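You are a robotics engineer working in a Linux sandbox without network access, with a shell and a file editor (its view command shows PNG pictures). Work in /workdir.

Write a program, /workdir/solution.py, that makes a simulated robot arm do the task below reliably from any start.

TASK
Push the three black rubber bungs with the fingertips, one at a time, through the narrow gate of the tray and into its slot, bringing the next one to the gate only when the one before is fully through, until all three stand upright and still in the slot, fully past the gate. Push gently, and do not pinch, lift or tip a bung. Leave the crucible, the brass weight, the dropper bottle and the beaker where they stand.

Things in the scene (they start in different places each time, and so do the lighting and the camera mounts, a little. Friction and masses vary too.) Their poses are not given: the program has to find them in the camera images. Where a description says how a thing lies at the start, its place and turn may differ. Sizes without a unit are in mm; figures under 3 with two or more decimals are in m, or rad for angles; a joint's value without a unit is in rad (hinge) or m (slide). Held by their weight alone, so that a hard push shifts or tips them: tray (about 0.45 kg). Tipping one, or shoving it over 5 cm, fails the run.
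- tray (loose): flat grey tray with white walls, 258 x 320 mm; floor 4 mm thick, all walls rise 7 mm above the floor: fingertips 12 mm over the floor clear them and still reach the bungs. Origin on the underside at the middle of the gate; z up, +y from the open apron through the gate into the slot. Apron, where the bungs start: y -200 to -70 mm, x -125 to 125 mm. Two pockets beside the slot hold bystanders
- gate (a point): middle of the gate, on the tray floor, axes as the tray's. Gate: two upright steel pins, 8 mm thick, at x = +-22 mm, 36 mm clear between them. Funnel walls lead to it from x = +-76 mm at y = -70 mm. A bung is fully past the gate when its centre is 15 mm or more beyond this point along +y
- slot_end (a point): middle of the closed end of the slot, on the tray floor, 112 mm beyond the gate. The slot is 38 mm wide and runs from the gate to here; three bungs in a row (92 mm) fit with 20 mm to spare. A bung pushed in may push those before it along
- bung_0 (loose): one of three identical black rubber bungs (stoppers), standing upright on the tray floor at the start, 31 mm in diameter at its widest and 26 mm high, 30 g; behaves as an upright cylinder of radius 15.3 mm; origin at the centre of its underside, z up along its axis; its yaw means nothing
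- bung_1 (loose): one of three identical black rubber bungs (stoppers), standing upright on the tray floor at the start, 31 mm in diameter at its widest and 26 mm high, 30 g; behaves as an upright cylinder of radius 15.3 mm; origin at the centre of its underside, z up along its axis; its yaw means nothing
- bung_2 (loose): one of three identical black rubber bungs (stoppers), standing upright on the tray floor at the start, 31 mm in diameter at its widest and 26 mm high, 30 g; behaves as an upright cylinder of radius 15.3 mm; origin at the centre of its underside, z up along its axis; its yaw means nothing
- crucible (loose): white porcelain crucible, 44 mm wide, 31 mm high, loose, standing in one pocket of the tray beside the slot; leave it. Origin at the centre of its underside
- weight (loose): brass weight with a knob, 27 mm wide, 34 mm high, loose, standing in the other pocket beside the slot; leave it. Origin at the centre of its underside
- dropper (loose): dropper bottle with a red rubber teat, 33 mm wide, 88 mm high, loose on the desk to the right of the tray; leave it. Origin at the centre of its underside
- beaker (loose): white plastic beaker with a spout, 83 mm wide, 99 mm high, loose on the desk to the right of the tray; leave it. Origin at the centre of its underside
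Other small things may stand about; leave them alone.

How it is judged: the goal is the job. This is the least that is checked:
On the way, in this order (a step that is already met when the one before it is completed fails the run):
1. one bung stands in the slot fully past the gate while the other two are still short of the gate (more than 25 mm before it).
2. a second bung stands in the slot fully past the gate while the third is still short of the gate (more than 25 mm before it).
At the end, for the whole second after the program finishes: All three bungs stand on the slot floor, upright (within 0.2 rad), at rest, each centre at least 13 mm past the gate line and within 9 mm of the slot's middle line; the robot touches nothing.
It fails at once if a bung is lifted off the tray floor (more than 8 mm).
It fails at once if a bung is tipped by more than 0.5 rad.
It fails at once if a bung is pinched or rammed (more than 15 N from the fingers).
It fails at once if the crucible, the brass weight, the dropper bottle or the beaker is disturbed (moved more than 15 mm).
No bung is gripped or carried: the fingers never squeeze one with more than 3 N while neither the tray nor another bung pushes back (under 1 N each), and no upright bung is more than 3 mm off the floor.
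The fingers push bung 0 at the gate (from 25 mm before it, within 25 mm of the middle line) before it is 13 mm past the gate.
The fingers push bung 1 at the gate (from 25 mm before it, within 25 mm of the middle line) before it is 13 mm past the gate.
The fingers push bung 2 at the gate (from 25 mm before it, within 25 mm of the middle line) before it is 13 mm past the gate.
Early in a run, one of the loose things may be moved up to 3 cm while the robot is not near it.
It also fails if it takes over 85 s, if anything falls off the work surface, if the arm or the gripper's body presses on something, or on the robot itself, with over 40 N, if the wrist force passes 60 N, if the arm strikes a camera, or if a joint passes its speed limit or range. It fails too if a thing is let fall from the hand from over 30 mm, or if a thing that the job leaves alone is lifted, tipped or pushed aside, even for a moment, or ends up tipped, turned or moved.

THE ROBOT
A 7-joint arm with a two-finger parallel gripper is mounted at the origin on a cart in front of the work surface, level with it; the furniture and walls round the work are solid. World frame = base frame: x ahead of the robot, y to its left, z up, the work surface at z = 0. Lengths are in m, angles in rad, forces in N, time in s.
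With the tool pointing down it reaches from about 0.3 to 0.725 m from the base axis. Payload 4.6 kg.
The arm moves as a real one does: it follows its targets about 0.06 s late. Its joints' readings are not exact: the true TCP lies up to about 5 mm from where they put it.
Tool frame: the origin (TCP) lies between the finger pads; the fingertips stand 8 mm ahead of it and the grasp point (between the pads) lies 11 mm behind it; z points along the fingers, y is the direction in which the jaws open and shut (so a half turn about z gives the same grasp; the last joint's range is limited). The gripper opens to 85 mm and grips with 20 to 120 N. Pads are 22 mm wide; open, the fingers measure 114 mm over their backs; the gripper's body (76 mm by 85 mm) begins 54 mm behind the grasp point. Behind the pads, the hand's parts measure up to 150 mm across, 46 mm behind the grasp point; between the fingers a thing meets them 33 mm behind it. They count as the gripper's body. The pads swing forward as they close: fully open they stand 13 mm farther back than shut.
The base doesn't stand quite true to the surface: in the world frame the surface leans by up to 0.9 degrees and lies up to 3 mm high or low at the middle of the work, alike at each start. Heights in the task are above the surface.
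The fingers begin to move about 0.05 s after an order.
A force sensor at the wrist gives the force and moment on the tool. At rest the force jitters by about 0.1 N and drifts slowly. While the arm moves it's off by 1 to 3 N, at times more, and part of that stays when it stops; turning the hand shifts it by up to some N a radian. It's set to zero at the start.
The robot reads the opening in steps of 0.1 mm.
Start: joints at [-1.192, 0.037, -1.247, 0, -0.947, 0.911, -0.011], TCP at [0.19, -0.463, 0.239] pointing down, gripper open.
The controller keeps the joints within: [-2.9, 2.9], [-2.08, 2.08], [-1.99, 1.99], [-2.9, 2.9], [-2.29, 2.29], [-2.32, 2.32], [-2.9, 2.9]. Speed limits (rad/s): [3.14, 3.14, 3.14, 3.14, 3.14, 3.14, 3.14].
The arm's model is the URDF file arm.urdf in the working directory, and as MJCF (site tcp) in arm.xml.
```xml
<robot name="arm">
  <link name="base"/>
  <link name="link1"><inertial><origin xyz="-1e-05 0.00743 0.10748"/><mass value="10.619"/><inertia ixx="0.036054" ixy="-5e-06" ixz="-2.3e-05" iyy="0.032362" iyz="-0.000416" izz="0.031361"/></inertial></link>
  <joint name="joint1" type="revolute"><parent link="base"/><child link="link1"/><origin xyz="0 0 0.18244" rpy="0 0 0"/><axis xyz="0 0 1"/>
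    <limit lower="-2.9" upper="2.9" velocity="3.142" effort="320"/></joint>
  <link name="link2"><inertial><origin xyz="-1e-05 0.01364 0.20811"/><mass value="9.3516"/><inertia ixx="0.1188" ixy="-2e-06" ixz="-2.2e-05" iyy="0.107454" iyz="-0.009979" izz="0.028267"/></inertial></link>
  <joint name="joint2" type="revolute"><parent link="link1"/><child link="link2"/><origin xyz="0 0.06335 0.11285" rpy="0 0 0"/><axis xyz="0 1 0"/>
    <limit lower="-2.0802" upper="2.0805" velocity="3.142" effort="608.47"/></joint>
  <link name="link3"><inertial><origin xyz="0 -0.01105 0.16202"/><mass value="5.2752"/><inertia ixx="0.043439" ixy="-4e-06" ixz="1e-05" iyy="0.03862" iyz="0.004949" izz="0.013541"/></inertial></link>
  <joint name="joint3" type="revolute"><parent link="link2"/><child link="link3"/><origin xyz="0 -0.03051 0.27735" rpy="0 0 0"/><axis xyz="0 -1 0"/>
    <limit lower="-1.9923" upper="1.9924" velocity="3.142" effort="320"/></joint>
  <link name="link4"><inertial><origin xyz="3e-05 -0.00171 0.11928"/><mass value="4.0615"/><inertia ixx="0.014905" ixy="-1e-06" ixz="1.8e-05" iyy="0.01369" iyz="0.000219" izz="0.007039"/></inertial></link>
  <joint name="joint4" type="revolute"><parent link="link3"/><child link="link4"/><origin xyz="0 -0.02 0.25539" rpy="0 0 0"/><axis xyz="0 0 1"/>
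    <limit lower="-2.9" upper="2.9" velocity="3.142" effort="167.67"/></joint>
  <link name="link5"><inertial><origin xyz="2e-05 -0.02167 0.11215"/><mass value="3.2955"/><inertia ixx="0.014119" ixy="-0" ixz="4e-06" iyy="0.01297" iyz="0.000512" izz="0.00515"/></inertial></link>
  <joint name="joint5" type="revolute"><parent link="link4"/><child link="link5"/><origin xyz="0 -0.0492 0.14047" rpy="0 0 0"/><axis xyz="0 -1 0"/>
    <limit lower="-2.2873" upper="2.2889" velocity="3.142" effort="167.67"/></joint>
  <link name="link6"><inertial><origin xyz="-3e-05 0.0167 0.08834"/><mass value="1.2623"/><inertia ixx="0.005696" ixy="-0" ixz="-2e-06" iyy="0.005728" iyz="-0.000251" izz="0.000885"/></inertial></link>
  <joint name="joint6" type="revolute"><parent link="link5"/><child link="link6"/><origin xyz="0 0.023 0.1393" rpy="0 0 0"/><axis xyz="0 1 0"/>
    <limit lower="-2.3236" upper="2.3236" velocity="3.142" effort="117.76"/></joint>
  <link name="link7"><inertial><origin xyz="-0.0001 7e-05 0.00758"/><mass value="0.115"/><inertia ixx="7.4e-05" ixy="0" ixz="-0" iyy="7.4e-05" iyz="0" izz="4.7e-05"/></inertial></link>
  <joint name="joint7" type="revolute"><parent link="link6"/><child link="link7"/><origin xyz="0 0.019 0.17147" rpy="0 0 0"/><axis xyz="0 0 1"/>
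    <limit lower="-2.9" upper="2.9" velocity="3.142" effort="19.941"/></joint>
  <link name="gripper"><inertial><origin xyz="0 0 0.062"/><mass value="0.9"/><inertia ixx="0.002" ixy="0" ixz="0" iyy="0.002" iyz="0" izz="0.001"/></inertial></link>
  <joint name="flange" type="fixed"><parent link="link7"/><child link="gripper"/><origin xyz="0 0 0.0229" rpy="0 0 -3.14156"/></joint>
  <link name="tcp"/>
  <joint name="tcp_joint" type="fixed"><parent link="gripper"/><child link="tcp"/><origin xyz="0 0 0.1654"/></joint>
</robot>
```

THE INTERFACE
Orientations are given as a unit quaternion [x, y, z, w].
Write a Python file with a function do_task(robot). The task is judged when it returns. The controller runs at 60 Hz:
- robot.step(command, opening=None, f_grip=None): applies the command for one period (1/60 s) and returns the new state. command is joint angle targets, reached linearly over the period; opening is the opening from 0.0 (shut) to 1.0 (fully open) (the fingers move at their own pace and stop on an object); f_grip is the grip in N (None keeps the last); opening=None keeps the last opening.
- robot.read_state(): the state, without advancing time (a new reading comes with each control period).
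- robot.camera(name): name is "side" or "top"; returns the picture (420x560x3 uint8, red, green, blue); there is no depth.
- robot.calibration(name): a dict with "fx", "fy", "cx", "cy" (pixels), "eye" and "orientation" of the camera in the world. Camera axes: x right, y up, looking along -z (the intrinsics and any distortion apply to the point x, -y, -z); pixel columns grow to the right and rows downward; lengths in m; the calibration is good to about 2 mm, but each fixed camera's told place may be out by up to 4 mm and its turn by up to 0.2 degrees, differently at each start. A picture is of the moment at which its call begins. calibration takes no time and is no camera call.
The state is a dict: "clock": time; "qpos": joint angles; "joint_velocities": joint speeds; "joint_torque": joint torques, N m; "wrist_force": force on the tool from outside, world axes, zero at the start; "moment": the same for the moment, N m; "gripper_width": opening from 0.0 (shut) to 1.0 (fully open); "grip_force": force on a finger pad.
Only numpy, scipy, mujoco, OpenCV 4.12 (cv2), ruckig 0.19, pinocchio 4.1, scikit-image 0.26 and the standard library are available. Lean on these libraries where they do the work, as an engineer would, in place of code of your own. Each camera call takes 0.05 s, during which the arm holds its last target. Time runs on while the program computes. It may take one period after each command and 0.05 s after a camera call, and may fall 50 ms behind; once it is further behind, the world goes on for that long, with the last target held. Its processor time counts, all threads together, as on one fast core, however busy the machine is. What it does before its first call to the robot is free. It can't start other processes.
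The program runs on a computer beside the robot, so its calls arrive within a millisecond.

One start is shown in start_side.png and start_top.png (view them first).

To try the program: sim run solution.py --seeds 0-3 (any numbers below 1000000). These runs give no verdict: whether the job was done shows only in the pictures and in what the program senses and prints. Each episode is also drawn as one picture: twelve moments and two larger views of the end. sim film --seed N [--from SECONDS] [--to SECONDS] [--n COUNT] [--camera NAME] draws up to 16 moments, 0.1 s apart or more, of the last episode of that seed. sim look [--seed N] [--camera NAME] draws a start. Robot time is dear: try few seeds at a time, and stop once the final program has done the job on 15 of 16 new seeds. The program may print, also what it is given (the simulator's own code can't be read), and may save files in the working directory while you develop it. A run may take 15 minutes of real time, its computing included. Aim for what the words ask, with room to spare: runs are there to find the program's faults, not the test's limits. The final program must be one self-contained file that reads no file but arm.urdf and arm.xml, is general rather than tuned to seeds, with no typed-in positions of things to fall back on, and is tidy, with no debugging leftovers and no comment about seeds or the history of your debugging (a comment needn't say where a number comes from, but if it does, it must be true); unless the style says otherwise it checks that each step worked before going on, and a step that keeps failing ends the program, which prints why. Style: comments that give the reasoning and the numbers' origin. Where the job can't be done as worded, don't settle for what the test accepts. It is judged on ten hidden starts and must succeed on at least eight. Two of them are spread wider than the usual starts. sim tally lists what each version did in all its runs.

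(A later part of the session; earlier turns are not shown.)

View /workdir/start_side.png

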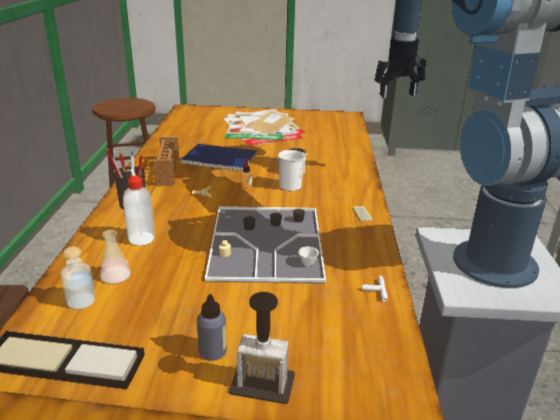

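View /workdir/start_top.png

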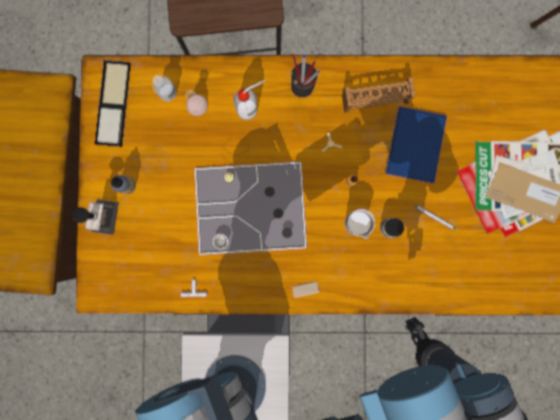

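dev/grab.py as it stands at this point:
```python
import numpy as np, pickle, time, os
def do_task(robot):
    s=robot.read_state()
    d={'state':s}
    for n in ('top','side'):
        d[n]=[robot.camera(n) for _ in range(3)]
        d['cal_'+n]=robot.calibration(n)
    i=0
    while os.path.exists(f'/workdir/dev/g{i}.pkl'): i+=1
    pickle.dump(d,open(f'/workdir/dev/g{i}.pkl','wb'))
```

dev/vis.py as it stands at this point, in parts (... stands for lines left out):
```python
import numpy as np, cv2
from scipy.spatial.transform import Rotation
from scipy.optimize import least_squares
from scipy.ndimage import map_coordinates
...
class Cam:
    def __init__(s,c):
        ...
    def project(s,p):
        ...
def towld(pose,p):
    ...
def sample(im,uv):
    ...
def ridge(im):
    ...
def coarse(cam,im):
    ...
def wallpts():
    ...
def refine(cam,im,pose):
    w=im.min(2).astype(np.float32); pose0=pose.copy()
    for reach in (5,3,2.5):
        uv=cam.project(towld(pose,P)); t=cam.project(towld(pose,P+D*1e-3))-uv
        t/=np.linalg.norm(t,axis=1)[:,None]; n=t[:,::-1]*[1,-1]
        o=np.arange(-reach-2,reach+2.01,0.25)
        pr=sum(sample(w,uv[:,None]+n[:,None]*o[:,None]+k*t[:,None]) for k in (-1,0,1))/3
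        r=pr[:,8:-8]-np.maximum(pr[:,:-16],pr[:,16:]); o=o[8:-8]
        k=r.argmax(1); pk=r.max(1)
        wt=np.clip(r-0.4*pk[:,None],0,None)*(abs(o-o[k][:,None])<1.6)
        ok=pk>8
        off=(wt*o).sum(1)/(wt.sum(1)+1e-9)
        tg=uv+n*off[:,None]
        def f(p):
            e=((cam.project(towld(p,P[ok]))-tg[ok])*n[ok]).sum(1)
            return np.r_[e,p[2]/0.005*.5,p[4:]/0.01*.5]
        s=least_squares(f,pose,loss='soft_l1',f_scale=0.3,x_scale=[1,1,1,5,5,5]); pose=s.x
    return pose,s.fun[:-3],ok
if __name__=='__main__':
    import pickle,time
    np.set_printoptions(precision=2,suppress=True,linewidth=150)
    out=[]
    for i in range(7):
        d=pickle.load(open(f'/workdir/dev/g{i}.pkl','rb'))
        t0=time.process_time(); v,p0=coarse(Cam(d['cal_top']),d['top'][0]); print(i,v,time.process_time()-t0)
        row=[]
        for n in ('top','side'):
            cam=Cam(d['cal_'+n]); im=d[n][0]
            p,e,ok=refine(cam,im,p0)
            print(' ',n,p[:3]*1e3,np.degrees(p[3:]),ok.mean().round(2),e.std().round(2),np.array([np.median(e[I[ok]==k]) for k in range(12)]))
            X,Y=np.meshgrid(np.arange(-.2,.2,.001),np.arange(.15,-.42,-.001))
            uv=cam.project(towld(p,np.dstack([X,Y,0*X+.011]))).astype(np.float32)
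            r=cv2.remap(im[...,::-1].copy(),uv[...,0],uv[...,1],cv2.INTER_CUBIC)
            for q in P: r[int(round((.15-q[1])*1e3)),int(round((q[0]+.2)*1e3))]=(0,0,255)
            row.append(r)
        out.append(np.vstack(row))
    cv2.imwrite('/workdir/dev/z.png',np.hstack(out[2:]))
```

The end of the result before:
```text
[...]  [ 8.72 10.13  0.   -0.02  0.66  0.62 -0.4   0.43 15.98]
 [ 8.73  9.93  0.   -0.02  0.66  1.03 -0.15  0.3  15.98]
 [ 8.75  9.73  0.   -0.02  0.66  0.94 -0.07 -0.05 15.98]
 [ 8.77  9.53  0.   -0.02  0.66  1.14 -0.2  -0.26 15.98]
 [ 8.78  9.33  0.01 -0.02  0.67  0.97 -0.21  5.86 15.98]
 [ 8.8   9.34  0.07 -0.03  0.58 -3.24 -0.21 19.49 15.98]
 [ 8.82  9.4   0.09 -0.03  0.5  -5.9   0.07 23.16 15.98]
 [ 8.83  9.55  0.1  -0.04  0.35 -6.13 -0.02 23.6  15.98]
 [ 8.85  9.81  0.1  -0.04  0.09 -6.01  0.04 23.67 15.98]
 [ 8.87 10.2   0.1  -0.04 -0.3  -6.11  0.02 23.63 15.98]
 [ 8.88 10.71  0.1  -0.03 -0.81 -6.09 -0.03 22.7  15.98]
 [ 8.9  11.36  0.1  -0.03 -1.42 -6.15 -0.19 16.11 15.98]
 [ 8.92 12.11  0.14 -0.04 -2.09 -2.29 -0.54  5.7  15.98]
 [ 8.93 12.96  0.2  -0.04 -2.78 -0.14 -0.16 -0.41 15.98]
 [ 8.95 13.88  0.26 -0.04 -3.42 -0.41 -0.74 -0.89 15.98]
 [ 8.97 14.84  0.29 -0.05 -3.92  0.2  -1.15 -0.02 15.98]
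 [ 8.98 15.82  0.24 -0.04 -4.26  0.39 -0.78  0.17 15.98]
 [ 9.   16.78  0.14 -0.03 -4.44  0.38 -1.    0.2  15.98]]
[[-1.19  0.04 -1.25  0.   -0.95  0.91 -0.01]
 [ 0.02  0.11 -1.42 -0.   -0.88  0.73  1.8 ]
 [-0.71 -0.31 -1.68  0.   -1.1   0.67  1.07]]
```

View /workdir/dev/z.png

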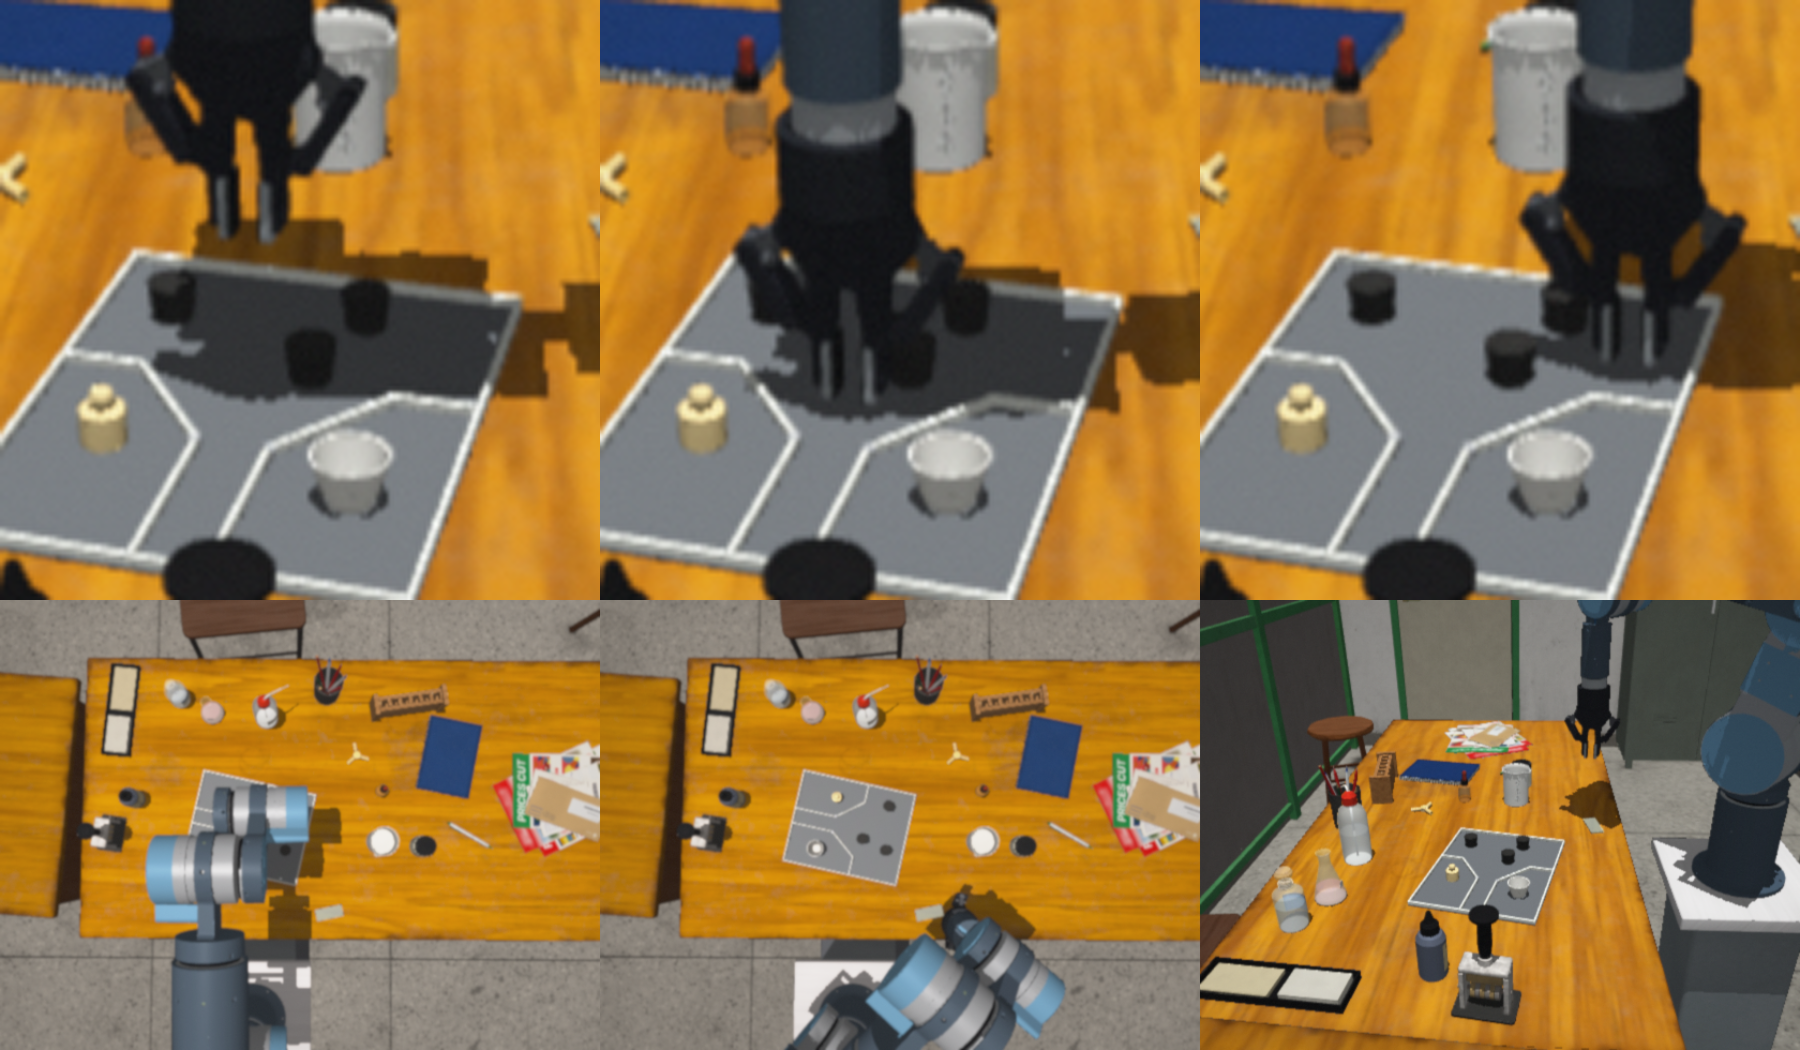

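```bash
cd /workdir; cat > solution.py <<'E'
"""Push three rubber bungs through the tray's gate into its slot, one at a time.

The jaws stay open by less than a bung's width and push edge-on, so that the two pad edges form
a notch behind the bung. Two contacts keep a disc centred where one would let it roll away.

Each bung gets two pushes: one to a stop in the funnel, and one through the gate. The arm parks
and both cameras look after every push. The gate leaves only 2.7 mm a side, less than the errors
of the cameras and of the arm, so bungs are measured against the tray in the same picture, and the
place where a push really left a bung tells how far off the hand is. A touch gives the height.

Lengths are in m and angles in rad; "tray frame" is the frame of the task description.
"""
import os

import cv2
import mujoco
import numpy as np
from ruckig import InputParameter, Ruckig, Trajectory
from scipy.ndimage import map_coordinates
from scipy.optimize import least_squares
from scipy.spatial import cKDTree
from scipy.spatial.transform import Rotation

# --- Sizes from the task description ---
DT = 1 / 60
FLOOR = 0.004                   # top of the tray floor
WALL_TOP = FLOOR + 0.007
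WALL_HALF = 0.002               # (258 mm outside - 250 mm of apron) / 2 is a 4 mm wall
PIN_X, PIN_R = 0.022, 0.004
BUNG_R, BUNG_H = 0.0153, 0.026
PAST_GATE = 0.015
SLOT_HALF = 0.019
FULL_OPENING = 0.085
TIP_AHEAD = 0.008               # fingertips ahead of the TCP
PAD_HALF = 0.011
FINGER_THICK = 0.0145           # (114 mm over the backs - 85 mm of opening) / 2
PUSH_HEIGHT = 0.012             # clears the walls, and is low enough not to tip a bung

# Centre lines of the walls in the tray frame. The first three are half of the rim.
_HALF = np.array([[(0, -202), (127, -202)], [(127, -202), (127, 114)], [(127, 114), (0, 114)],
                  [(21, 114), (21, 0)], [(22, 0), (76, -70)], [(76, -70), (127, -70)]]) / 1000
WALLS = np.concatenate([_HALF, _HALF * [-1, 1]])
OUTLINE = np.array([(-129, -204), (129, -204), (129, 116), (-129, 116)]) / 1000  # anticlockwise
BUNG_FOOT_R = 0.0125            # in the pictures a bung tapers to about 25 mm at its foot

# --- Choices ---
WIDE_GAP = 0.020                # the notch catches a bung up to half the gap off its line
NARROW_GAP = 0.014              # at the gate: a flatter notch is less apt to wedge it on a pin
STAGE_Y = -0.036                # the stop in the funnel: about 20 mm from both funnel walls
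FINAL_Y = 0.026                 # three in a row may end between 15 and 35 mm: about the middle
HOVER = 0.12                    # fingertip height for travel, above the 99 mm beaker
PARK = np.array([0.30, -0.25, 0.17, -np.pi / 2])  # TCP x, y, z, yaw: out of both cameras' way
MAX_REACH = 0.785               # the arm model is fully stretched just beyond this at HOVER
BLOCKED_FORCE = 4.0             # sensor error is up to 3 N in motion; a bung slides at about 0.3 N
TIME_LIMIT = 85.0
PUSH_TIME = 9.0                 # allowance for one more push, with its travel and the look after


class Failure(Exception):
    """A step cannot be done, or keeps failing."""


def unit(angle):
    return np.stack([np.cos(angle), np.sin(angle)], -1)


def wrap(angle):
    return (angle + np.pi) % (2 * np.pi) - np.pi


def lift(xy, z):
    """Points in a plane, given a height."""
    xy = np.asarray(xy)
    return np.concatenate([xy, np.broadcast_to(z, xy.shape[:-1])[..., None]], -1)


def grid(xs, ys):
    return np.stack(np.meshgrid(xs, ys), -1)


def to_world(pose, points):
    """Tray frame to world. A pose is (x, y, z, yaw, pitch, roll)."""
    return points @ Rotation.from_euler("ZYX", pose[3:]).as_matrix().T + pose[:3]


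def wall_distance(xy):
    """Distance from points in the tray frame to the nearest wall face or gate pin."""
    start, along = WALLS[:, 0], WALLS[:, 1] - WALLS[:, 0]
    rel = xy[..., None, :] - start
    t = np.clip((rel * along).sum(-1) / (along * along).sum(-1), 0, 1)
    walls = np.linalg.norm(rel - t[..., None] * along, axis=-1).min(-1) - WALL_HALF
    return np.minimum(walls, np.hypot(abs(xy[..., 0]) - PIN_X, xy[..., 1]) - PIN_R)


def open_floor(step, clearance):
    """Grid points of the apron, funnel and slot that are at least `clearance` from the walls."""
    half = np.arange(step, 0.125, step)
    xy = grid(np.r_[-half[::-1], 0, half], np.arange(-0.2, 0.112, step)).reshape(-1, 2)
    width = np.interp(xy[:, 1], [-0.0701, -0.07, 0], [0.125, 0.076, PIN_X])
    return xy[(abs(xy[:, 0]) < width) & (wall_distance(xy) >= clearance)]


# ------------------------------------------------------------------------------------ vision

def sample(image, uv):
    return map_coordinates(image, [uv[..., 1], uv[..., 0]], order=1, mode="nearest")


def points_along(segments):
    """Points 5 mm apart on the segments, away from their corners, and the directions there."""
    points, directions = [], []
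    for a, b in segments:
        length = np.linalg.norm(b - a)
        for t in np.arange(0.009, length - 0.008, 0.005):
            points.append(a + (b - a) * t / length)
            directions.append((b - a) / length)
    return np.array(points), np.array(directions)


def search_across(image, uv, normal, reach, ridge):
    """Find a bright line (ridge) or a rising edge within `reach` px along each normal.

    Returns the pixels found, to a fraction of a pixel, and their contrast.
    """
    half = 2.0 if ridge else 1.0    # px: just past a wall's flank, or past the lens blur
    offsets = np.arange(-reach, reach + 0.01, 0.25)
    line = uv[:, None] + normal[:, None] * offsets[:, None]
    before, after = (sample(image, line + s * half * normal[:, None]) for s in (-1, 1))
    response = sample(image, line) - np.maximum(before, after) if ridge else after - before
    contrast = response.max(1)
    near_peak = abs(offsets - offsets[response.argmax(1), None]) < 1.6
    weight = np.clip(response - 0.5 * contrast[:, None], 0, None) * near_peak
    shift = (weight * offsets).sum(1) / (weight.sum(1) + 1e-9)
    return uv + normal * shift[:, None], contrast


class View:
    """One camera, with the tray's pose as this camera sees it.

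    Keeping a pose for each camera cancels that camera's calibration error in everything that is
    measured in the tray frame.
    """

    def __init__(self, calibration):
        self.eye = np.array(calibration["eye"])
        self.axes = Rotation.from_quat(calibration["orientation"]).as_matrix() * [1, -1, -1]
        self.focal = np.array([calibration["fx"], calibration["fy"]])
        self.centre = np.array([calibration["cx"], calibration["cy"]])
        self.tray = None

    def set_image(self, image):
        rgb = image.astype(np.float32)
        self.grey = rgb.mean(2)
        self.white = rgb.min(2)
        # Red minus blue is large on wood and near zero on both the grey floor and the white walls.
        self.warmth = rgb[..., 0] - rgb[..., 2]
        # As a ratio it holds in shadow too: about 0.9 on wood.
        self.wood = (self.warmth > 0.4 * (rgb[..., 0] + rgb[..., 2])).astype(np.float32)

    def project(self, world):
        v = (world - self.eye) @ self.axes
        return v[..., :2] / v[..., 2:] * self.focal + self.centre

    def pixels(self, points, pose=None):
        """Pixels of points in the tray frame."""
        return self.project(to_world(self.tray if pose is None else pose, points))

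    def normals(self, points, tangents, pose=None):
        """Image normals of curves on the tray; outward for one that runs anticlockwise."""
        t = self.pixels(points + 1e-3 * tangents, pose) - self.pixels(points, pose)
        return t[:, ::-1] * [-1, 1] / np.linalg.norm(t, axis=1, keepdims=True)

    def guess_tray(self, yaws):
        """Rough pose, up to a half turn: the best match of a tray-sized hole in the wood."""
        cell, half = 0.005, 46      # the template holds the tray's 206 mm half diagonal and a band
        xy = grid(np.arange(0.1, 1.05, cell), np.arange(-0.6, 0.6, cell))
        not_wood = 1 - sample(self.wood, self.project(lift(xy, WALL_TOP)))
        middle = OUTLINE.mean(0)
        steps = np.arange(-half, half + 1) * cell
        cells = grid(steps, steps)
        best, pose = -np.inf, None
        for yaw in yaws:
            axes = unit(np.array([yaw, yaw + np.pi / 2]))
            outside = (abs(cells @ axes.T) - (OUTLINE[2] - middle)).max(-1)
            inner, band = outside < 0, (outside >= 0) & (outside < 0.02)
            template = (inner / inner.sum() - band / band.sum()).astype(np.float32)
            _, score, _, (i, j) = cv2.minMaxLoc(cv2.matchTemplate(not_wood, template, cv2.TM_CCORR))
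            if score > best:
                best, pose = score, np.r_[xy[j + half, i + half] - middle @ axes, 0, yaw, 0, 0]
        return pose

    def _fit_lines(self, image, points, directions, pose, free, ridge):
        """Fit the `free` pose entries to lines in the image; also give the share that fit."""
        pose = pose.copy()
        # The surface is within a few mm and 0.9 degrees of level; x, y and yaw have no prior.
        prior = 0.5 / np.array([np.inf, np.inf, 0.005, np.inf, 0.01, 0.01])
        for reach in (5, 2.5):
            normal = self.normals(points, lift(directions, 0.0), pose)
            found, contrast = search_across(image, self.pixels(points, pose), normal, reach, ridge)
            seen = contrast > 8     # grey levels; pixel noise is about 1

            def residuals(values):
                pose[free] = values
                misses = ((self.pixels(points, pose) - found) * normal).sum(1)
                return np.r_[misses[seen], prior * pose]

            fit = least_squares(residuals, pose[free], loss="soft_l1", f_scale=0.3, xtol=1e-5)
            pose[free] = fit.x
        return pose, (abs(fit.fun[:-6]) < 1).sum() / len(points)

    def fit_outline(self, pose):
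        """From above the walls can be as bright as the floor, so use the edge against the wood."""
        xy, directions = points_along(zip(OUTLINE, np.roll(OUTLINE, -1, 0)))
        outward = to_world(pose, lift(directions[:, ::-1] * [1, -1], 0.0)) - pose[:3]
        faces_camera = (outward * (self.eye - to_world(pose, lift(xy, 0.0)))).sum(1) > 0
        points = lift(xy, np.where(faces_camera, 0.0, WALL_TOP))
        return self._fit_lines(self.warmth, points, directions, pose, [0, 1, 3], ridge=False)

    def fit_walls(self, pose, free):
        """From the side the tops of the walls are bright lines, which also show the lean."""
        xy, directions = points_along(WALLS)
        return self._fit_lines(self.white, lift(xy, WALL_TOP), directions, pose, free, ridge=True)

    def darkness(self):
        """How much darker than their surroundings small things are; wide shadows count for nil."""
        log = np.log(self.grey + 5)
        wider_than_bung = cv2.getStructuringElement(cv2.MORPH_ELLIPSE, (21, 21))
        # Opening first takes out the white walls, which would make the slot's floor look dark.
        log = cv2.morphologyEx(log, cv2.MORPH_OPEN, np.ones((4, 4), np.uint8), anchor=(1, 1))
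        return cv2.morphologyEx(log, cv2.MORPH_CLOSE, wider_than_bung) - np.log(self.grey + 5)

    def bung_outline(self, xy):
        """Points and tangents of a bung's outline, from its foot's centre, clear of its shadow.

        That is its whole top rim seen from above, else the rim's far half and the upper flanks.
        """
        eye = Rotation.from_euler("ZYX", self.tray[3:]).inv().apply(self.eye - self.tray[:3])
        away = xy - eye[:2]
        bearing = np.arctan2(away[1], away[0])
        overhead = np.linalg.norm(away) < 0.5 * eye[2]
        angles = bearing + (np.arange(20) * np.pi / 10 if overhead else np.linspace(-1.4, 1.4, 11))
        points = [lift(BUNG_R * unit(angles), BUNG_H)]
        tangents = [lift(unit(angles + np.pi / 2), 0.0)]
        if not overhead:
            for side in (-1, 1):
                across = unit(bearing + side * np.pi / 2)
                foot, rim = lift(BUNG_FOOT_R * across, 0.0), lift(BUNG_R * across, BUNG_H)
                points.append(foot + np.linspace(0.55, 0.95, 5)[:, None] * (rim - foot))
                tangents.append(np.tile(side * (foot - rim) / BUNG_H, (5, 1)))
        return np.concatenate(points), np.concatenate(tangents)

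    def bung_hull(self, xy):
        ring = unit(np.arange(16) * np.pi / 8)
        body = np.r_[lift(xy + BUNG_FOOT_R * ring, FLOOR), lift(xy + BUNG_R * ring, FLOOR + BUNG_H)]
        return cv2.convexHull(self.pixels(body).astype(np.float32))


def bung_interior(radii, heights):
    """Points inside a bung that stands at the tray's origin."""
    ring = unit(np.arange(8) * np.pi / 4)
    return np.concatenate([lift(r * ring, FLOOR + h) for r in radii for h in heights])


class Scene:
    """What the cameras know: the tray's pose, and the bungs and clutter in the tray frame."""

    TOP_FACE = bung_interior((0.006, 0.013), (BUNG_H,))
    BODY = bung_interior((0.010,), (0.003, 0.013, 0.024))
    PLACES = open_floor(0.003, BUNG_R - 0.003)

    def __init__(self, robot):
        self.robot = robot
        self.top, self.side = View(robot.calibration("top")), View(robot.calibration("side"))
        self.tray = self.bungs = self.clutter = None

    def survey(self):
        """Measure everything afresh. The arm must be out of the way."""
        for _ in range(3):
            self.top.set_image(self.robot.camera("top"))
            self.side.set_image(self.robot.camera("side"))
            try:
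                self._find_tray()
                self._find_bungs()
                self._find_clutter()
                return
            except Failure as failure:  # something may have been on the move: look again
                reason = failure
        raise reason

    def _find_tray(self):
        first = self.tray is None
        yaws = np.radians(np.arange(-90, 90, 4)) if first else self.tray[3] + np.arange(-4, 5) / 15
        top, top_share = self.top.fit_outline(self.top.guess_tray(yaws))
        if first:
            # The outline is the same after a half turn; the inner walls tell which way it lies.
            turned = np.r_[to_world(top, lift(2 * OUTLINE.mean(0), 0.0)), top[3] + np.pi, 0, 0]
            fits = [(*self.side.fit_walls(p, list(range(6))), p) for p in (top, turned)]
            side, side_share, top = max(fits, key=lambda fit: fit[1])
        else:
            # Height and lean cannot change, and holding them makes x and y repeat better.
            guess = self.side.tray + top - self.top.tray
            side, side_share = self.side.fit_walls(guess, [0, 1, 3])
        if min(top_share, side_share) < 0.5:
            raise Failure("cannot find the tray in both pictures")
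        self.top.tray, self.side.tray = top, side
        # The side camera looks along y and so is poor at y; the height comes from a touch.
        self.tray = np.r_[(top[0] + side[0]) / 2, top[1], 0, (top[3] + side[3]) / 2, side[4:]]

    def _find_bungs(self):
        """Take the three places that look dark in both views, then fit their outlines."""
        places = lift(self.PLACES, 0.0)[:, None]
        score = 1.0
        for view, inside in ((self.top, self.TOP_FACE), (self.side, self.BODY)):
            dark = np.clip(view.darkness(), 0, 1.2)
            score = score * sample(dark, view.pixels(places + inside)).mean(1)
        bungs = []
        for _ in range(3):
            best = score.argmax()
            if score[best] < 0.1:
                raise Failure("cannot see three bungs on the tray")
            bungs.append(self.PLACES[best])
            score[np.linalg.norm(self.PLACES - bungs[-1], axis=1) < 1.7 * BUNG_R] = 0
        for reach in (2.5, 1.5):
            for i in range(3):
                bungs[i] = self._fit_bung(bungs[i], bungs[:i] + bungs[i + 1:], reach)
        self.bungs = np.array(bungs)

    def _fit_bung(self, xy, others, reach):
        edges = []
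        for view in (self.top, self.side):
            # Cap the picture at the floor's brightness, or a white wall would draw the edge to it.
            floor = np.percentile(sample(view.grey, view.pixels(lift(self.PLACES, FLOOR))), 70)
            image = np.minimum(view.grey, floor)
            shape, tangents = view.bung_outline(xy)
            points = shape + lift(xy, FLOOR)
            uv, normal = view.pixels(points), view.normals(points, tangents)
            found, contrast = search_across(image, uv, normal, reach, ridge=False)
            seen = contrast > 0.2 * sample(image, found)
            for hull in map(view.bung_hull, others):    # no edge shows where two bungs overlap
                seen &= [cv2.pointPolygonTest(hull, p.tolist(), True) < -1 for p in uv + normal]
            edges.append((view, shape[seen], found[seen], normal[seen]))
        if sum(len(edge[1]) for edge in edges) < 6:
            raise Failure("a dark patch on the tray has no bung's outline")

        def residuals(p):
            return np.concatenate([((view.pixels(shape + lift(p, FLOOR)) - found) * normal).sum(1)
                                   for view, shape, found, normal in edges] + [(p - xy) / 0.01])

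        return least_squares(residuals, xy, loss="soft_l1", f_scale=0.3, xtol=1e-4).x

    def _find_clutter(self):
        """Whatever is not wood round the tray. Its height is unknown, so it all counts as tall."""
        xy = grid(np.arange(-0.25, 0.25, 0.005), np.arange(-0.33, 0.15, 0.005)).reshape(-1, 2)
        off_tray = ((xy < OUTLINE[0] - 0.01) | (xy > OUTLINE[2] + 0.01)).any(1)
        not_wood = sample(self.top.wood, self.top.pixels(lift(xy, 0.0))) < 0.5
        self.clutter = cKDTree(xy[off_tray & not_wood])

    def bungs_unmoved(self):
        """Quick side check with the arm overhead: its shadow only darkens, a moved bung lightens."""
        uv = self.side.pixels(lift(self.bungs, 0.0)[:, None] + self.BODY)
        now = self.robot.camera("side").astype(np.float32).mean(2)
        lighter = sample(now, uv) > 1.3 * sample(self.side.grey, uv) + 5
        return lighter.mean(1).max() < 0.15


# ---------------------------------------------------------------------------------- planning

def seat(gap):
    """How far the TCP is behind the centre of a bung that sits in the notch."""
    return PAD_HALF + np.sqrt(BUNG_R ** 2 - (gap / 2) ** 2)


def standoff(calibrated):
    """How far behind a bung's centre the TCP comes down: touching, plus the hand's likely error."""
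    return PAD_HALF + BUNG_R + (0.004 if calibrated else 0.009)


def finger_clearance(tcp, heading, bungs, gap):
    """Distance from the rectangle round both fingertips to the nearest of `bungs`."""
    nearest = np.full(np.broadcast_shapes(tcp.shape[:-1], np.shape(heading)), np.inf)
    for bung in bungs:
        along = abs(((bung - tcp) * unit(heading)).sum(-1)) - PAD_HALF
        across = abs(((bung - tcp) * unit(heading + np.pi / 2)).sum(-1)) - gap / 2 - FINGER_THICK
        nearest = np.minimum(nearest, np.hypot(np.maximum(along, 0), np.maximum(across, 0)))
    return nearest - BUNG_R


def route_costs(routes, others, scene, calibrated):
    """Cost of pushing a bung along each route (start, corner, end); infinite if it would collide.

    The cost is the length in m, plus charges for turning and for passing close to anything.
    """
    legs = np.diff(routes, axis=1)
    first, second = np.arctan2(legs[..., 1], legs[..., 0]).T
    turn = wrap(second - first)
    # Sample the first leg, the turn about the bung, and the second leg.
    u = np.linspace(0, 1, 12)
    on_first, on_second = np.r_[u, np.ones(18)], np.r_[np.zeros(18), u]
    turned = np.r_[np.zeros(12), np.linspace(0, 1, 6), np.ones(12)]
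    bung = routes[:, :1] + legs[:, :1] * on_first[:, None] + legs[:, 1:] * on_second[:, None]
    heading = first[:, None] + turn[:, None] * turned
    behind = np.r_[standoff(calibrated), np.full(29, seat(WIDE_GAP))]
    tcp = bung - behind[:, None] * unit(heading)

    bung_room = wall_distance(bung) - BUNG_R
    for other in others:
        bung_room = np.minimum(bung_room, np.linalg.norm(bung - other, axis=-1) - 2 * BUNG_R)
    finger_room = finger_clearance(tcp, heading, others, WIDE_GAP)
    # Higher up the hand is a body of 43 mm radius with knuckles reaching 65 mm along the jaws.
    knuckle = 0.045 * unit(heading + np.pi / 2)
    hand_room = np.min([scene.clutter.query(tcp + k * knuckle, distance_upper_bound=0.07)[0] - r
                        for k, r in ((0, 0.043), (-1, 0.02), (1, 0.02))], axis=0)
    reach = np.linalg.norm(to_world(scene.tray, lift(tcp, 0.0))[..., :2], axis=-1).max(1)

    def shortfall(room, wanted):
        return np.clip(1 - room / wanted, 0, None) ** 2

    margin = 0.010 if calibrated else 0.016     # about twice the hand's likely error
    cost = (np.linalg.norm(legs, axis=-1).sum(1) + 0.04 * abs(turn) + 0.02 * (abs(turn) > 0.01)
            + 1.5 * shortfall(bung_room, margin).mean(1)
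            + 0.5 * shortfall(finger_room, margin).max(1)
            + 0.5 * shortfall(finger_room[:, 0], margin)    # coming down on a bung is the worst
            + 0.3 * shortfall(hand_room, 0.025).max(1)
            + 0.2 * shortfall(MAX_REACH - reach, 0.04))
    # A bung that starts against something may leave it, but must come no closer.
    clear = ((bung_room.min(1) >= np.minimum(bung_room[:, 0] - 0.0005, 0.003))
             & (finger_room.min(1) > 0.3 * margin) & (reach < MAX_REACH) & (abs(turn) < 2.0))
    return np.where(clear, cost, np.inf)


CORNERS = open_floor(0.012, BUNG_R + 0.004)
CORNERS = CORNERS[CORNERS[:, 1] < STAGE_Y - 0.01]


def best_approach(bungs, i, scene, calibrated):
    """The cheapest route of bung i to the stop in the funnel, and its cost."""
    start = bungs[i]
    # A bung needs some 20 mm of travel to settle in the notch, so one near the stop goes further.
    end = np.array([0, np.clip(start[1] + 0.02, STAGE_Y, -0.02)])
    far = np.minimum(*(np.linalg.norm(CORNERS - p, axis=1) for p in (start, end))) > 0.02
    corners = np.r_[[(start + end) / 2], CORNERS[far]]
    routes = np.stack(np.broadcast_arrays(start, corners, end), 1)
    costs = route_costs(routes, np.delete(bungs, i, 0), scene, calibrated)
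    best = costs.argmin()
    return costs[best], routes[best] if best else routes[0, ::2]


def plan_approach(bungs, waiting, scene, calibrated):
    """The route of the next push on the apron: to the funnel if any bung can go there."""
    cost, route = min((best_approach(bungs, i, scene, calibrated) for i in waiting),
                      key=lambda option: option[0])
    if np.isfinite(cost):
        return route
    # The bungs block each other: push one away from the rest, keeping it well short of the gate.
    options = []
    for i in waiting:
        others = np.delete(bungs, i, 0)
        ends = CORNERS[np.linalg.norm(CORNERS - bungs[i], axis=1) > 0.03]
        routes = np.stack(np.broadcast_arrays(bungs[i], (bungs[i] + ends) / 2, ends), 1)
        spacing = np.linalg.norm(ends[:, None] - others, axis=-1).min(1)
        costs = route_costs(routes, others, scene, calibrated) - 5 * np.minimum(spacing, 0.08)
        options.append((costs.min(), routes[costs.argmin(), ::2]))
    cost, route = min(options, key=lambda option: option[0])
    if not np.isfinite(cost):
        raise Failure("there is no room, within reach, to push any of the remaining bungs")
    return route


def plan_gate(bungs, i):
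    """The route of bung i through the gate, or None if it is not lined up with room behind."""
    x, y = start = bungs[i]
    if y < STAGE_Y - 0.014 or abs(x) > 0.015:
        return None
    # Join the middle line at a slope of 1 in 3, well inside the notch's hold, and before the pins.
    join = [[0, min(y + 3 * abs(x) + 0.004, -0.006)]] if y < -0.012 else []
    tcp = start - [0, standoff(True)]
    if finger_clearance(tcp, np.pi / 2, np.delete(bungs, i, 0), NARROW_GAP) < 0.003:
        return None
    return np.array([start, *join, [0, FINAL_Y]])


# ------------------------------------------------------------------------------------ motion

class Arm:
    """Straight-line motion with the tool pointing down. A pose is the TCP's (x, y, z, yaw)."""

    def __init__(self, robot, model):
        self.robot, self.model, self.data = robot, model, mujoco.MjData(model)
        self.state = robot.read_state()
        self.q = np.array(self.state["qpos"])
        self.posture = self.q.copy()
        position, rotation = self._forward(self.q)
        self.pose = np.r_[position, np.arctan2(rotation[1, 0], rotation[0, 0])]
        self.gap = WIDE_GAP

    def _forward(self, q):
        self.data.qpos[:] = q
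        mujoco.mj_kinematics(self.model, self.data)
        mujoco.mj_comPos(self.model, self.data)
        site = self.data.site("tcp")
        return site.xpos.copy(), site.xmat.reshape(3, 3).copy()

    def measured_position(self):
        return self._forward(self.state["qpos"])[0]

    def step(self, pose):
        c, s = unit(pose[3])
        wanted = np.array([[c, s, 0], [s, -c, 0], [0, 0, -1]])
        jacobian = np.zeros((6, 7))
        # The spare joint drifts back to the start's pitch posture, which keeps the elbow up.
        q, drift = self.q, np.r_[0, 0.01 * (self.posture - self.q)[1:6], 0]
        for _ in range(3):
            position, rotation = self._forward(q)
            mujoco.mj_jacSite(self.model, self.data, jacobian[:3], jacobian[3:],
                              self.model.site("tcp").id)
            turn = Rotation.from_matrix(wanted @ rotation.T).as_rotvec()
            error = np.r_[pose[:3] - position, turn] - jacobian @ drift
            damped = jacobian @ jacobian.T + 1e-5 * np.eye(6)
            q, drift = q + drift + jacobian.T @ np.linalg.solve(damped, error), np.zeros(7)
        low, high = self.model.jnt_range.T
        if abs(q - self.q).max() > 3.0 * DT or (q < low).any() or (q > high).any():
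            raise Failure("the motion would pass a joint's speed limit or range")
        self.q, self.pose = q, np.array(pose)
        self.state = self.robot.step(q, self.gap / FULL_OPENING, 20)

    def hold(self, seconds):
        for _ in range(round(seconds / DT)):
            self.step(self.pose)

    def follow(self, path, length, speed, accel, force_limit=np.inf):
        """Run along path(0..1) from rest to rest. Stop and give False if the force limit is met."""
        limits = InputParameter(1)
        limits.current_position, limits.target_position = [0.0], [max(length, 1e-6)]
        limits.max_velocity, limits.max_acceleration = [speed], [accel]
        limits.max_jerk = [10 * accel]
        profile = Trajectory(1)
        Ruckig(1).calculate(limits, profile)
        bias = np.array(self.state["wrist_force"])
        for t in np.arange(DT, profile.duration + DT, DT):
            self.step(path(profile.at_time(min(t, profile.duration))[0][0] / max(length, 1e-6)))
            if np.linalg.norm(self.state["wrist_force"] - bias) > force_limit:
                return False
        return True

    def move(self, goal, speed=0.45, accel=1.5, force_limit=np.inf):
        start, change = self.pose, goal - self.pose
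        # Counting a radian as 0.3 m keeps the last joint, which also offsets the first, in limits.
        length = np.hypot(np.linalg.norm(change[:3]), 0.3 * change[3])
        return self.follow(lambda u: start + u * change, length, speed, accel, force_limit)


# -------------------------------------------------------------------------------------- task

class Job:
    def __init__(self, robot, model):
        self.arm, self.scene = Arm(robot, model), Scene(robot)
        self.offset = np.zeros(3)   # added to a place as the cameras give it, to send the arm there
        self.calibrated = False     # whether a push has measured the offset's x and y yet

    def hand_pose(self, xy, height, heading):
        """The arm's pose that puts the fingertips `height` over a point of the tray floor."""
        tray = self.scene.tray
        position = to_world(tray, lift(xy, FLOOR + height + TIP_AHEAD)) + self.offset
        return np.r_[position, tray[3] + heading]

    def half_turns(self, headings):
        """The multiple of pi to add to the headings: the notch works from either edge of the pads.

        The last joint's angle is about the arm's bearing minus the tool's yaw. Of the choices that
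        keep it well in range, take the one that is nearest to the parked hand.
        """
        tray = self.scene.tray
        turns = np.pi * np.arange(-3, 4)
        yaws = turns[:, None] + tray[3] + headings
        strain = abs(np.arctan2(tray[1], tray[0]) - yaws).max(1)
        return turns[(abs(yaws[:, 0] - PARK[3]) + 100 * np.maximum(strain - 2.3, 0)).argmin()]

    def park_and_look(self):
        """Park and survey; give how far the tray has moved since the survey before."""
        self.arm.move(PARK)
        before = to_world(self.scene.tray, lift(OUTLINE, 0.0))
        self.scene.survey()
        return np.linalg.norm(to_world(self.scene.tray, lift(OUTLINE, 0.0)) - before, axis=1).max()

    def find_floor(self):
        """Touch the tray floor: cameras and arm are out by more than the 5 mm over the walls."""
        arm, scene = self.arm, self.scene
        spots = open_floor(0.005, 0.036)    # the fingertips' half diagonal is 27 mm
        for _ in range(3):
            room = finger_clearance(spots, np.pi / 2, scene.bungs, WIDE_GAP)
            reach = np.linalg.norm(to_world(scene.tray, lift(spots, 0.0)), axis=1)
            # Best is near the gate, and out of range of a bung that is moved by 3 cm meanwhile.
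            merit = np.minimum(room, 0.035) - 0.03 * np.linalg.norm(spots, axis=1)
            spot = spots[(merit - np.maximum(reach - 0.72, 0)).argmax()]
            heading = np.pi / 2 + self.half_turns(np.array([np.pi / 2]))
            floor = self.hand_pose(spot, 0.0, heading)
            arm.move(self.hand_pose(spot, HOVER, heading))
            touched = False
            # The floor may be 3 mm high, 2 mm more from the lean, and the TCP 5 mm out.
            if scene.bungs_unmoved() and self.descend(spot, heading, 0.011):
                arm.hold(0.15)
                # The contact stiffens by some 30 N a mm and the arm lags, hence the creep.
                touched = not arm.move(self.hand_pose(spot, -0.011, heading), 0.005, 0.1, 2.5)
            height = arm.measured_position()[2] - floor[2]
            arm.move(np.r_[arm.pose[:2], floor[2] + HOVER, arm.pose[3]])
            # If things have moved, the fingers may have met a wall or a bung instead.
            if (self.park_and_look() < 0.005 and touched
                    and finger_clearance(spot, np.pi / 2, scene.bungs, WIDE_GAP) > 0.005):
                self.offset[2] += height
                return
        raise Failure("could not touch the tray floor")

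    def descend(self, xy, heading, height):
        """Come down from HOVER, slowly from just above the bungs' tops; False if obstructed."""
        self.arm.move(self.hand_pose(xy, BUNG_H + 0.01, heading), 0.3)
        self.arm.hold(0.1)
        return self.arm.move(self.hand_pose(xy, height, heading), 0.04, 0.4, BLOCKED_FORCE)

    def push(self, route, headings, gap, speed, check_first):
        """Push the bung at route[0] along the route; give "done", "moved" or "blocked"."""
        arm = self.arm
        headings = headings + self.half_turns(headings)

        def behind(xy, index_heading, distance=seat(gap)):
            return xy - distance * unit(index_heading - turns)

        turns = 0.0
        return arm


def do_task(robot):
    pass
E
python - <<'E'
s=open('/workdir/solution.py').read()
i=s.index("    def push(self, route")
s=s[:i]+'''    def push(self, route, headings, gap, speed, check_first):
        """Push the bung at route[0], with one heading a leg; give "done", "moved" or "blocked"."""
        arm = self.arm
        arm.gap = gap
        flip = self.half_turns(headings)

        def behind(bung, heading, distance=seat(gap)):
            return self.hand_pose(bung - distance * unit(heading), PUSH_HEIGHT, heading + flip)

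        landing = route[0] - standoff(self.calibrated) * unit(headings[0])
        arm.move(self.hand_pose(landing, HOVER, headings[0] + flip))
        if check_first and not self.scene.bungs_unmoved():
            return "moved"
        free = self.descend(landing, headings[0] + flip, PUSH_HEIGHT)
        heading = headings[0]
        if free:
            for corner, end, new in zip(route, route[1:], headings):
                old, heading = heading, new
                if new != old:      # swing round the bung, so that it stays in the notch
                    free = arm.follow(lambda u: behind(corner, old + u * (new - old)),
                                      abs(new - old), 1.2, 5.0, BLOCKED_FORCE)
                free = free and arm.move(behind(end, new), speed, 0.3, BLOCKED_FORCE)
                if not free:
                    break
            # Let the arm catch up, then back off: pads that rose against the rubber would tip it.
            arm.hold(0.1 if free else 0)
            facing = arm.pose[3] - flip
            arm.move(arm.pose - np.r_[0.004 * unit(facing), 0, 0], 0.05, 0.5)
        arm.move(np.r_[arm.pose[:2], self.hand_pose(landing, HOVER, 0)[2], arm.pose[3]])
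        return "done" if free else "blocked"

    def learn_offset(self, goal):
        """A bung stops in the notch, so where it stands shows where the hand really went."""
        bungs, tray = self.scene.bungs, self.scene.tray
        miss = bungs[np.linalg.norm(bungs - goal, axis=1).argmin()] - goal
        if np.linalg.norm(miss) > 0.015:    # more than the errors can add up to: it left the notch
            return False
        self.offset[:2] -= (to_world(tray, lift(miss, 0.0)) - tray[:3])[:2]
        self.calibrated = True
        return True

    def run(self):
        scene = self.scene
        scene.survey()
        self.find_floor()
        setbacks, shoved, outcome = 0, 0.0, None
        while True:
            bungs = scene.bungs
            # 3 mm spare for the error of the measurement.
            waiting = [i for i in np.argsort(-bungs[:, 1]) if bungs[i, 1] < PAST_GATE + 0.003]
            if not waiting:
                return
            if self.arm.state["clock"] > TIME_LIMIT - PUSH_TIME:
                raise Failure("no time is left for another push")
            # After a false alarm from the quick check, the full survey has the last word.
            check_first = outcome != "moved"
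            route = plan_gate(bungs, waiting[0]) if self.calibrated else None
            at_gate = route is not None
            if at_gate:
                headings = np.full(len(route) - 1, np.pi / 2)
                outcome = self.push(route, headings, NARROW_GAP, 0.035, check_first)
            else:
                route = plan_approach(bungs, waiting, scene, self.calibrated)
                legs = np.diff(route, axis=0)
                headings = np.unwrap(np.arctan2(legs[:, 1], legs[:, 0]))
                outcome = self.push(route, headings, WIDE_GAP, 0.06, check_first)
            tray_shift = self.park_and_look()
            if outcome == "moved":
                continue
            if at_gate:
                worked = (scene.bungs[:, 1] < PAST_GATE + 0.003).sum() < len(waiting)
                # A jam drags the tray along: measure the hand's error again if there is more to do.
                shoved += tray_shift
                self.calibrated = worked
            else:
                worked = outcome == "done" and tray_shift < 0.003 and self.learn_offset(route[-1])
            setbacks = 0 if worked and at_gate else setbacks + (not worked)
            if not worked:
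                print("push %s %s" % ("through the gate" if at_gate else "on the apron",
                                      "was blocked" if outcome == "blocked" else "missed its mark"))
            if setbacks >= 3:
                raise Failure("three pushes failed without a bung getting through")
            if shoved > 0.02 and not worked:
                raise Failure("a bung jams in the gate and drags the tray")


def do_task(robot):
    cv2.setNumThreads(1)    # all threads count against the clock, so more would gain nothing
    model = mujoco.MjModel.from_xml_path(os.path.join(os.path.dirname(__file__), "arm.xml"))
    job = Job(robot, model)
    try:
        job.run()
    except Failure as failure:
        print("Stopped:", failure)
        return
    print("All three bungs are in the slot; (x, y) from the gate in mm:",
          np.round(1000 * job.scene.bungs).tolist())
'''
open('/workdir/solution.py','w').write(s)
E
cat > dev/off.py <<'E'
import sys,pickle,time,glob; sys.path.insert(0,'/workdir')
from solution import *
cv2.setNumThreads(1)
np.set_printoptions(precision=1,suppress=True,linewidth=170)
class R:
    def __init__(s,d): s.d=d
    def camera(s,n): return s.d[n][0]
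    def calibration(s,n): return s.d['cal_'+n]
def draw(sc,routes=()):
    row=[]
    for v in (sc.top,sc.side):
        c=v.pixels(np.array([0,-.045,0.])).astype(int)-[62,62]
        im=cv2.cvtColor(cv2.resize(v.grey[c[1]:c[1]+124,c[0]:c[0]+124].astype(np.uint8),None,fx=4,fy=4,interpolation=cv2.INTER_CUBIC),8)
        f=lambda uv:np.round((uv-c+.5)*4-.5).astype(np.int32)
        for b in sc.bungs: cv2.polylines(im,[f(v.bung_hull(b)[:,0])],True,(0,0,255))
        for w in WALLS: cv2.polylines(im,[f(v.pixels(lift(w,WALL_TOP)))],False,(255,0,0))
        for r in routes: cv2.polylines(im,[f(v.pixels(lift(r,FLOOR)))],False,(0,255,0))
        row.append(im)
    return np.vstack(row)
if __name__=='__main__':
  out=[]
  for i in range(7):
    d=pickle.load(open(f'/workdir/dev/g{i}.pkl','rb')); sc=Scene(R(d))
    t=time.process_time(); sc.survey(); t1=time.process_time(); sc.survey(); t2=time.process_time()
    r=plan_approach(sc.bungs,[0,1,2],sc,False); t3=time.process_time()
    print(i,'%.2f %.2f %.2f'%(t1-t,t2-t1,t3-t2),sc.top.tray*1e3,sc.side.tray*1e3,sc.bungs.ravel()*1e3,sc.clutter.n)
    out.append(draw(sc,[r]))
  cv2.imwrite('/workdir/dev/z.png',np.hstack([out[i] for i in (2,3,4,6)]))
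E
OMP_NUM_THREADS=1 OPENBLAS_NUM_THREADS=1 python dev/off.py
```

View /workdir/dev/z.png

```text
0 0.51 0.33 0.06 [ 530.8   55.3    0.  -213.2    0.     0. ] [ 527.1   55.5   -7.2 -212.2   -1.2    9.1] [ -22.7  -87.7  -39.6 -155.5   80.2 -138.8] 94
1 0.50 0.36 0.08 [587.3 -37.8   0.   38.2   0.    0. ] [587.7 -38.    2.2  35.1  -6.5   2.4] [ -69.5 -152.8   79.3 -148.7   10.4 -127.3] 291
2 0.48 0.30 0.06 [543.   32.8   0.  197.7   0.    0. ] [545.7  24.5  -0.8 196.2  -5.9   5.8] [   3.6 -152.6  -55.4 -116.8   -2.3  -47.3] 82
3 0.43 0.40 0.06 [ 633.5   27.2    0.  -178.4    0.     0. ] [ 636.4   31.    -6.6 -177.    -7.1   10.8] [ -81.4 -158.5   71.6 -143.5   12.6 -143.3] 330
4 0.50 0.27 0.09 [ 567.3    4.5    0.  -187.5    0.     0. ] [ 573.7   -0.9   -5.8 -182.5   -3.5    8.3] [   5.2  -99.    36.3 -153.7  -76.  -131.9] 198
5 0.57 0.34 0.05 [641.3  49.4   0.  -95.5   0.    0. ] [642.6  46.5  -0.5 -93.   -5.1   7.1] [  70.9 -126.4  -71.3 -133.3  -17.5  -93.6] 349
6 0.47 0.37 0.06 [636.1 141.8   0.  -51.9   0.    0. ] [636.3 143.8  -0.  -56.7  -8.    7.1] [  44.7 -109.   -76.6 -142.6  -25.3 -103.1] 378
```

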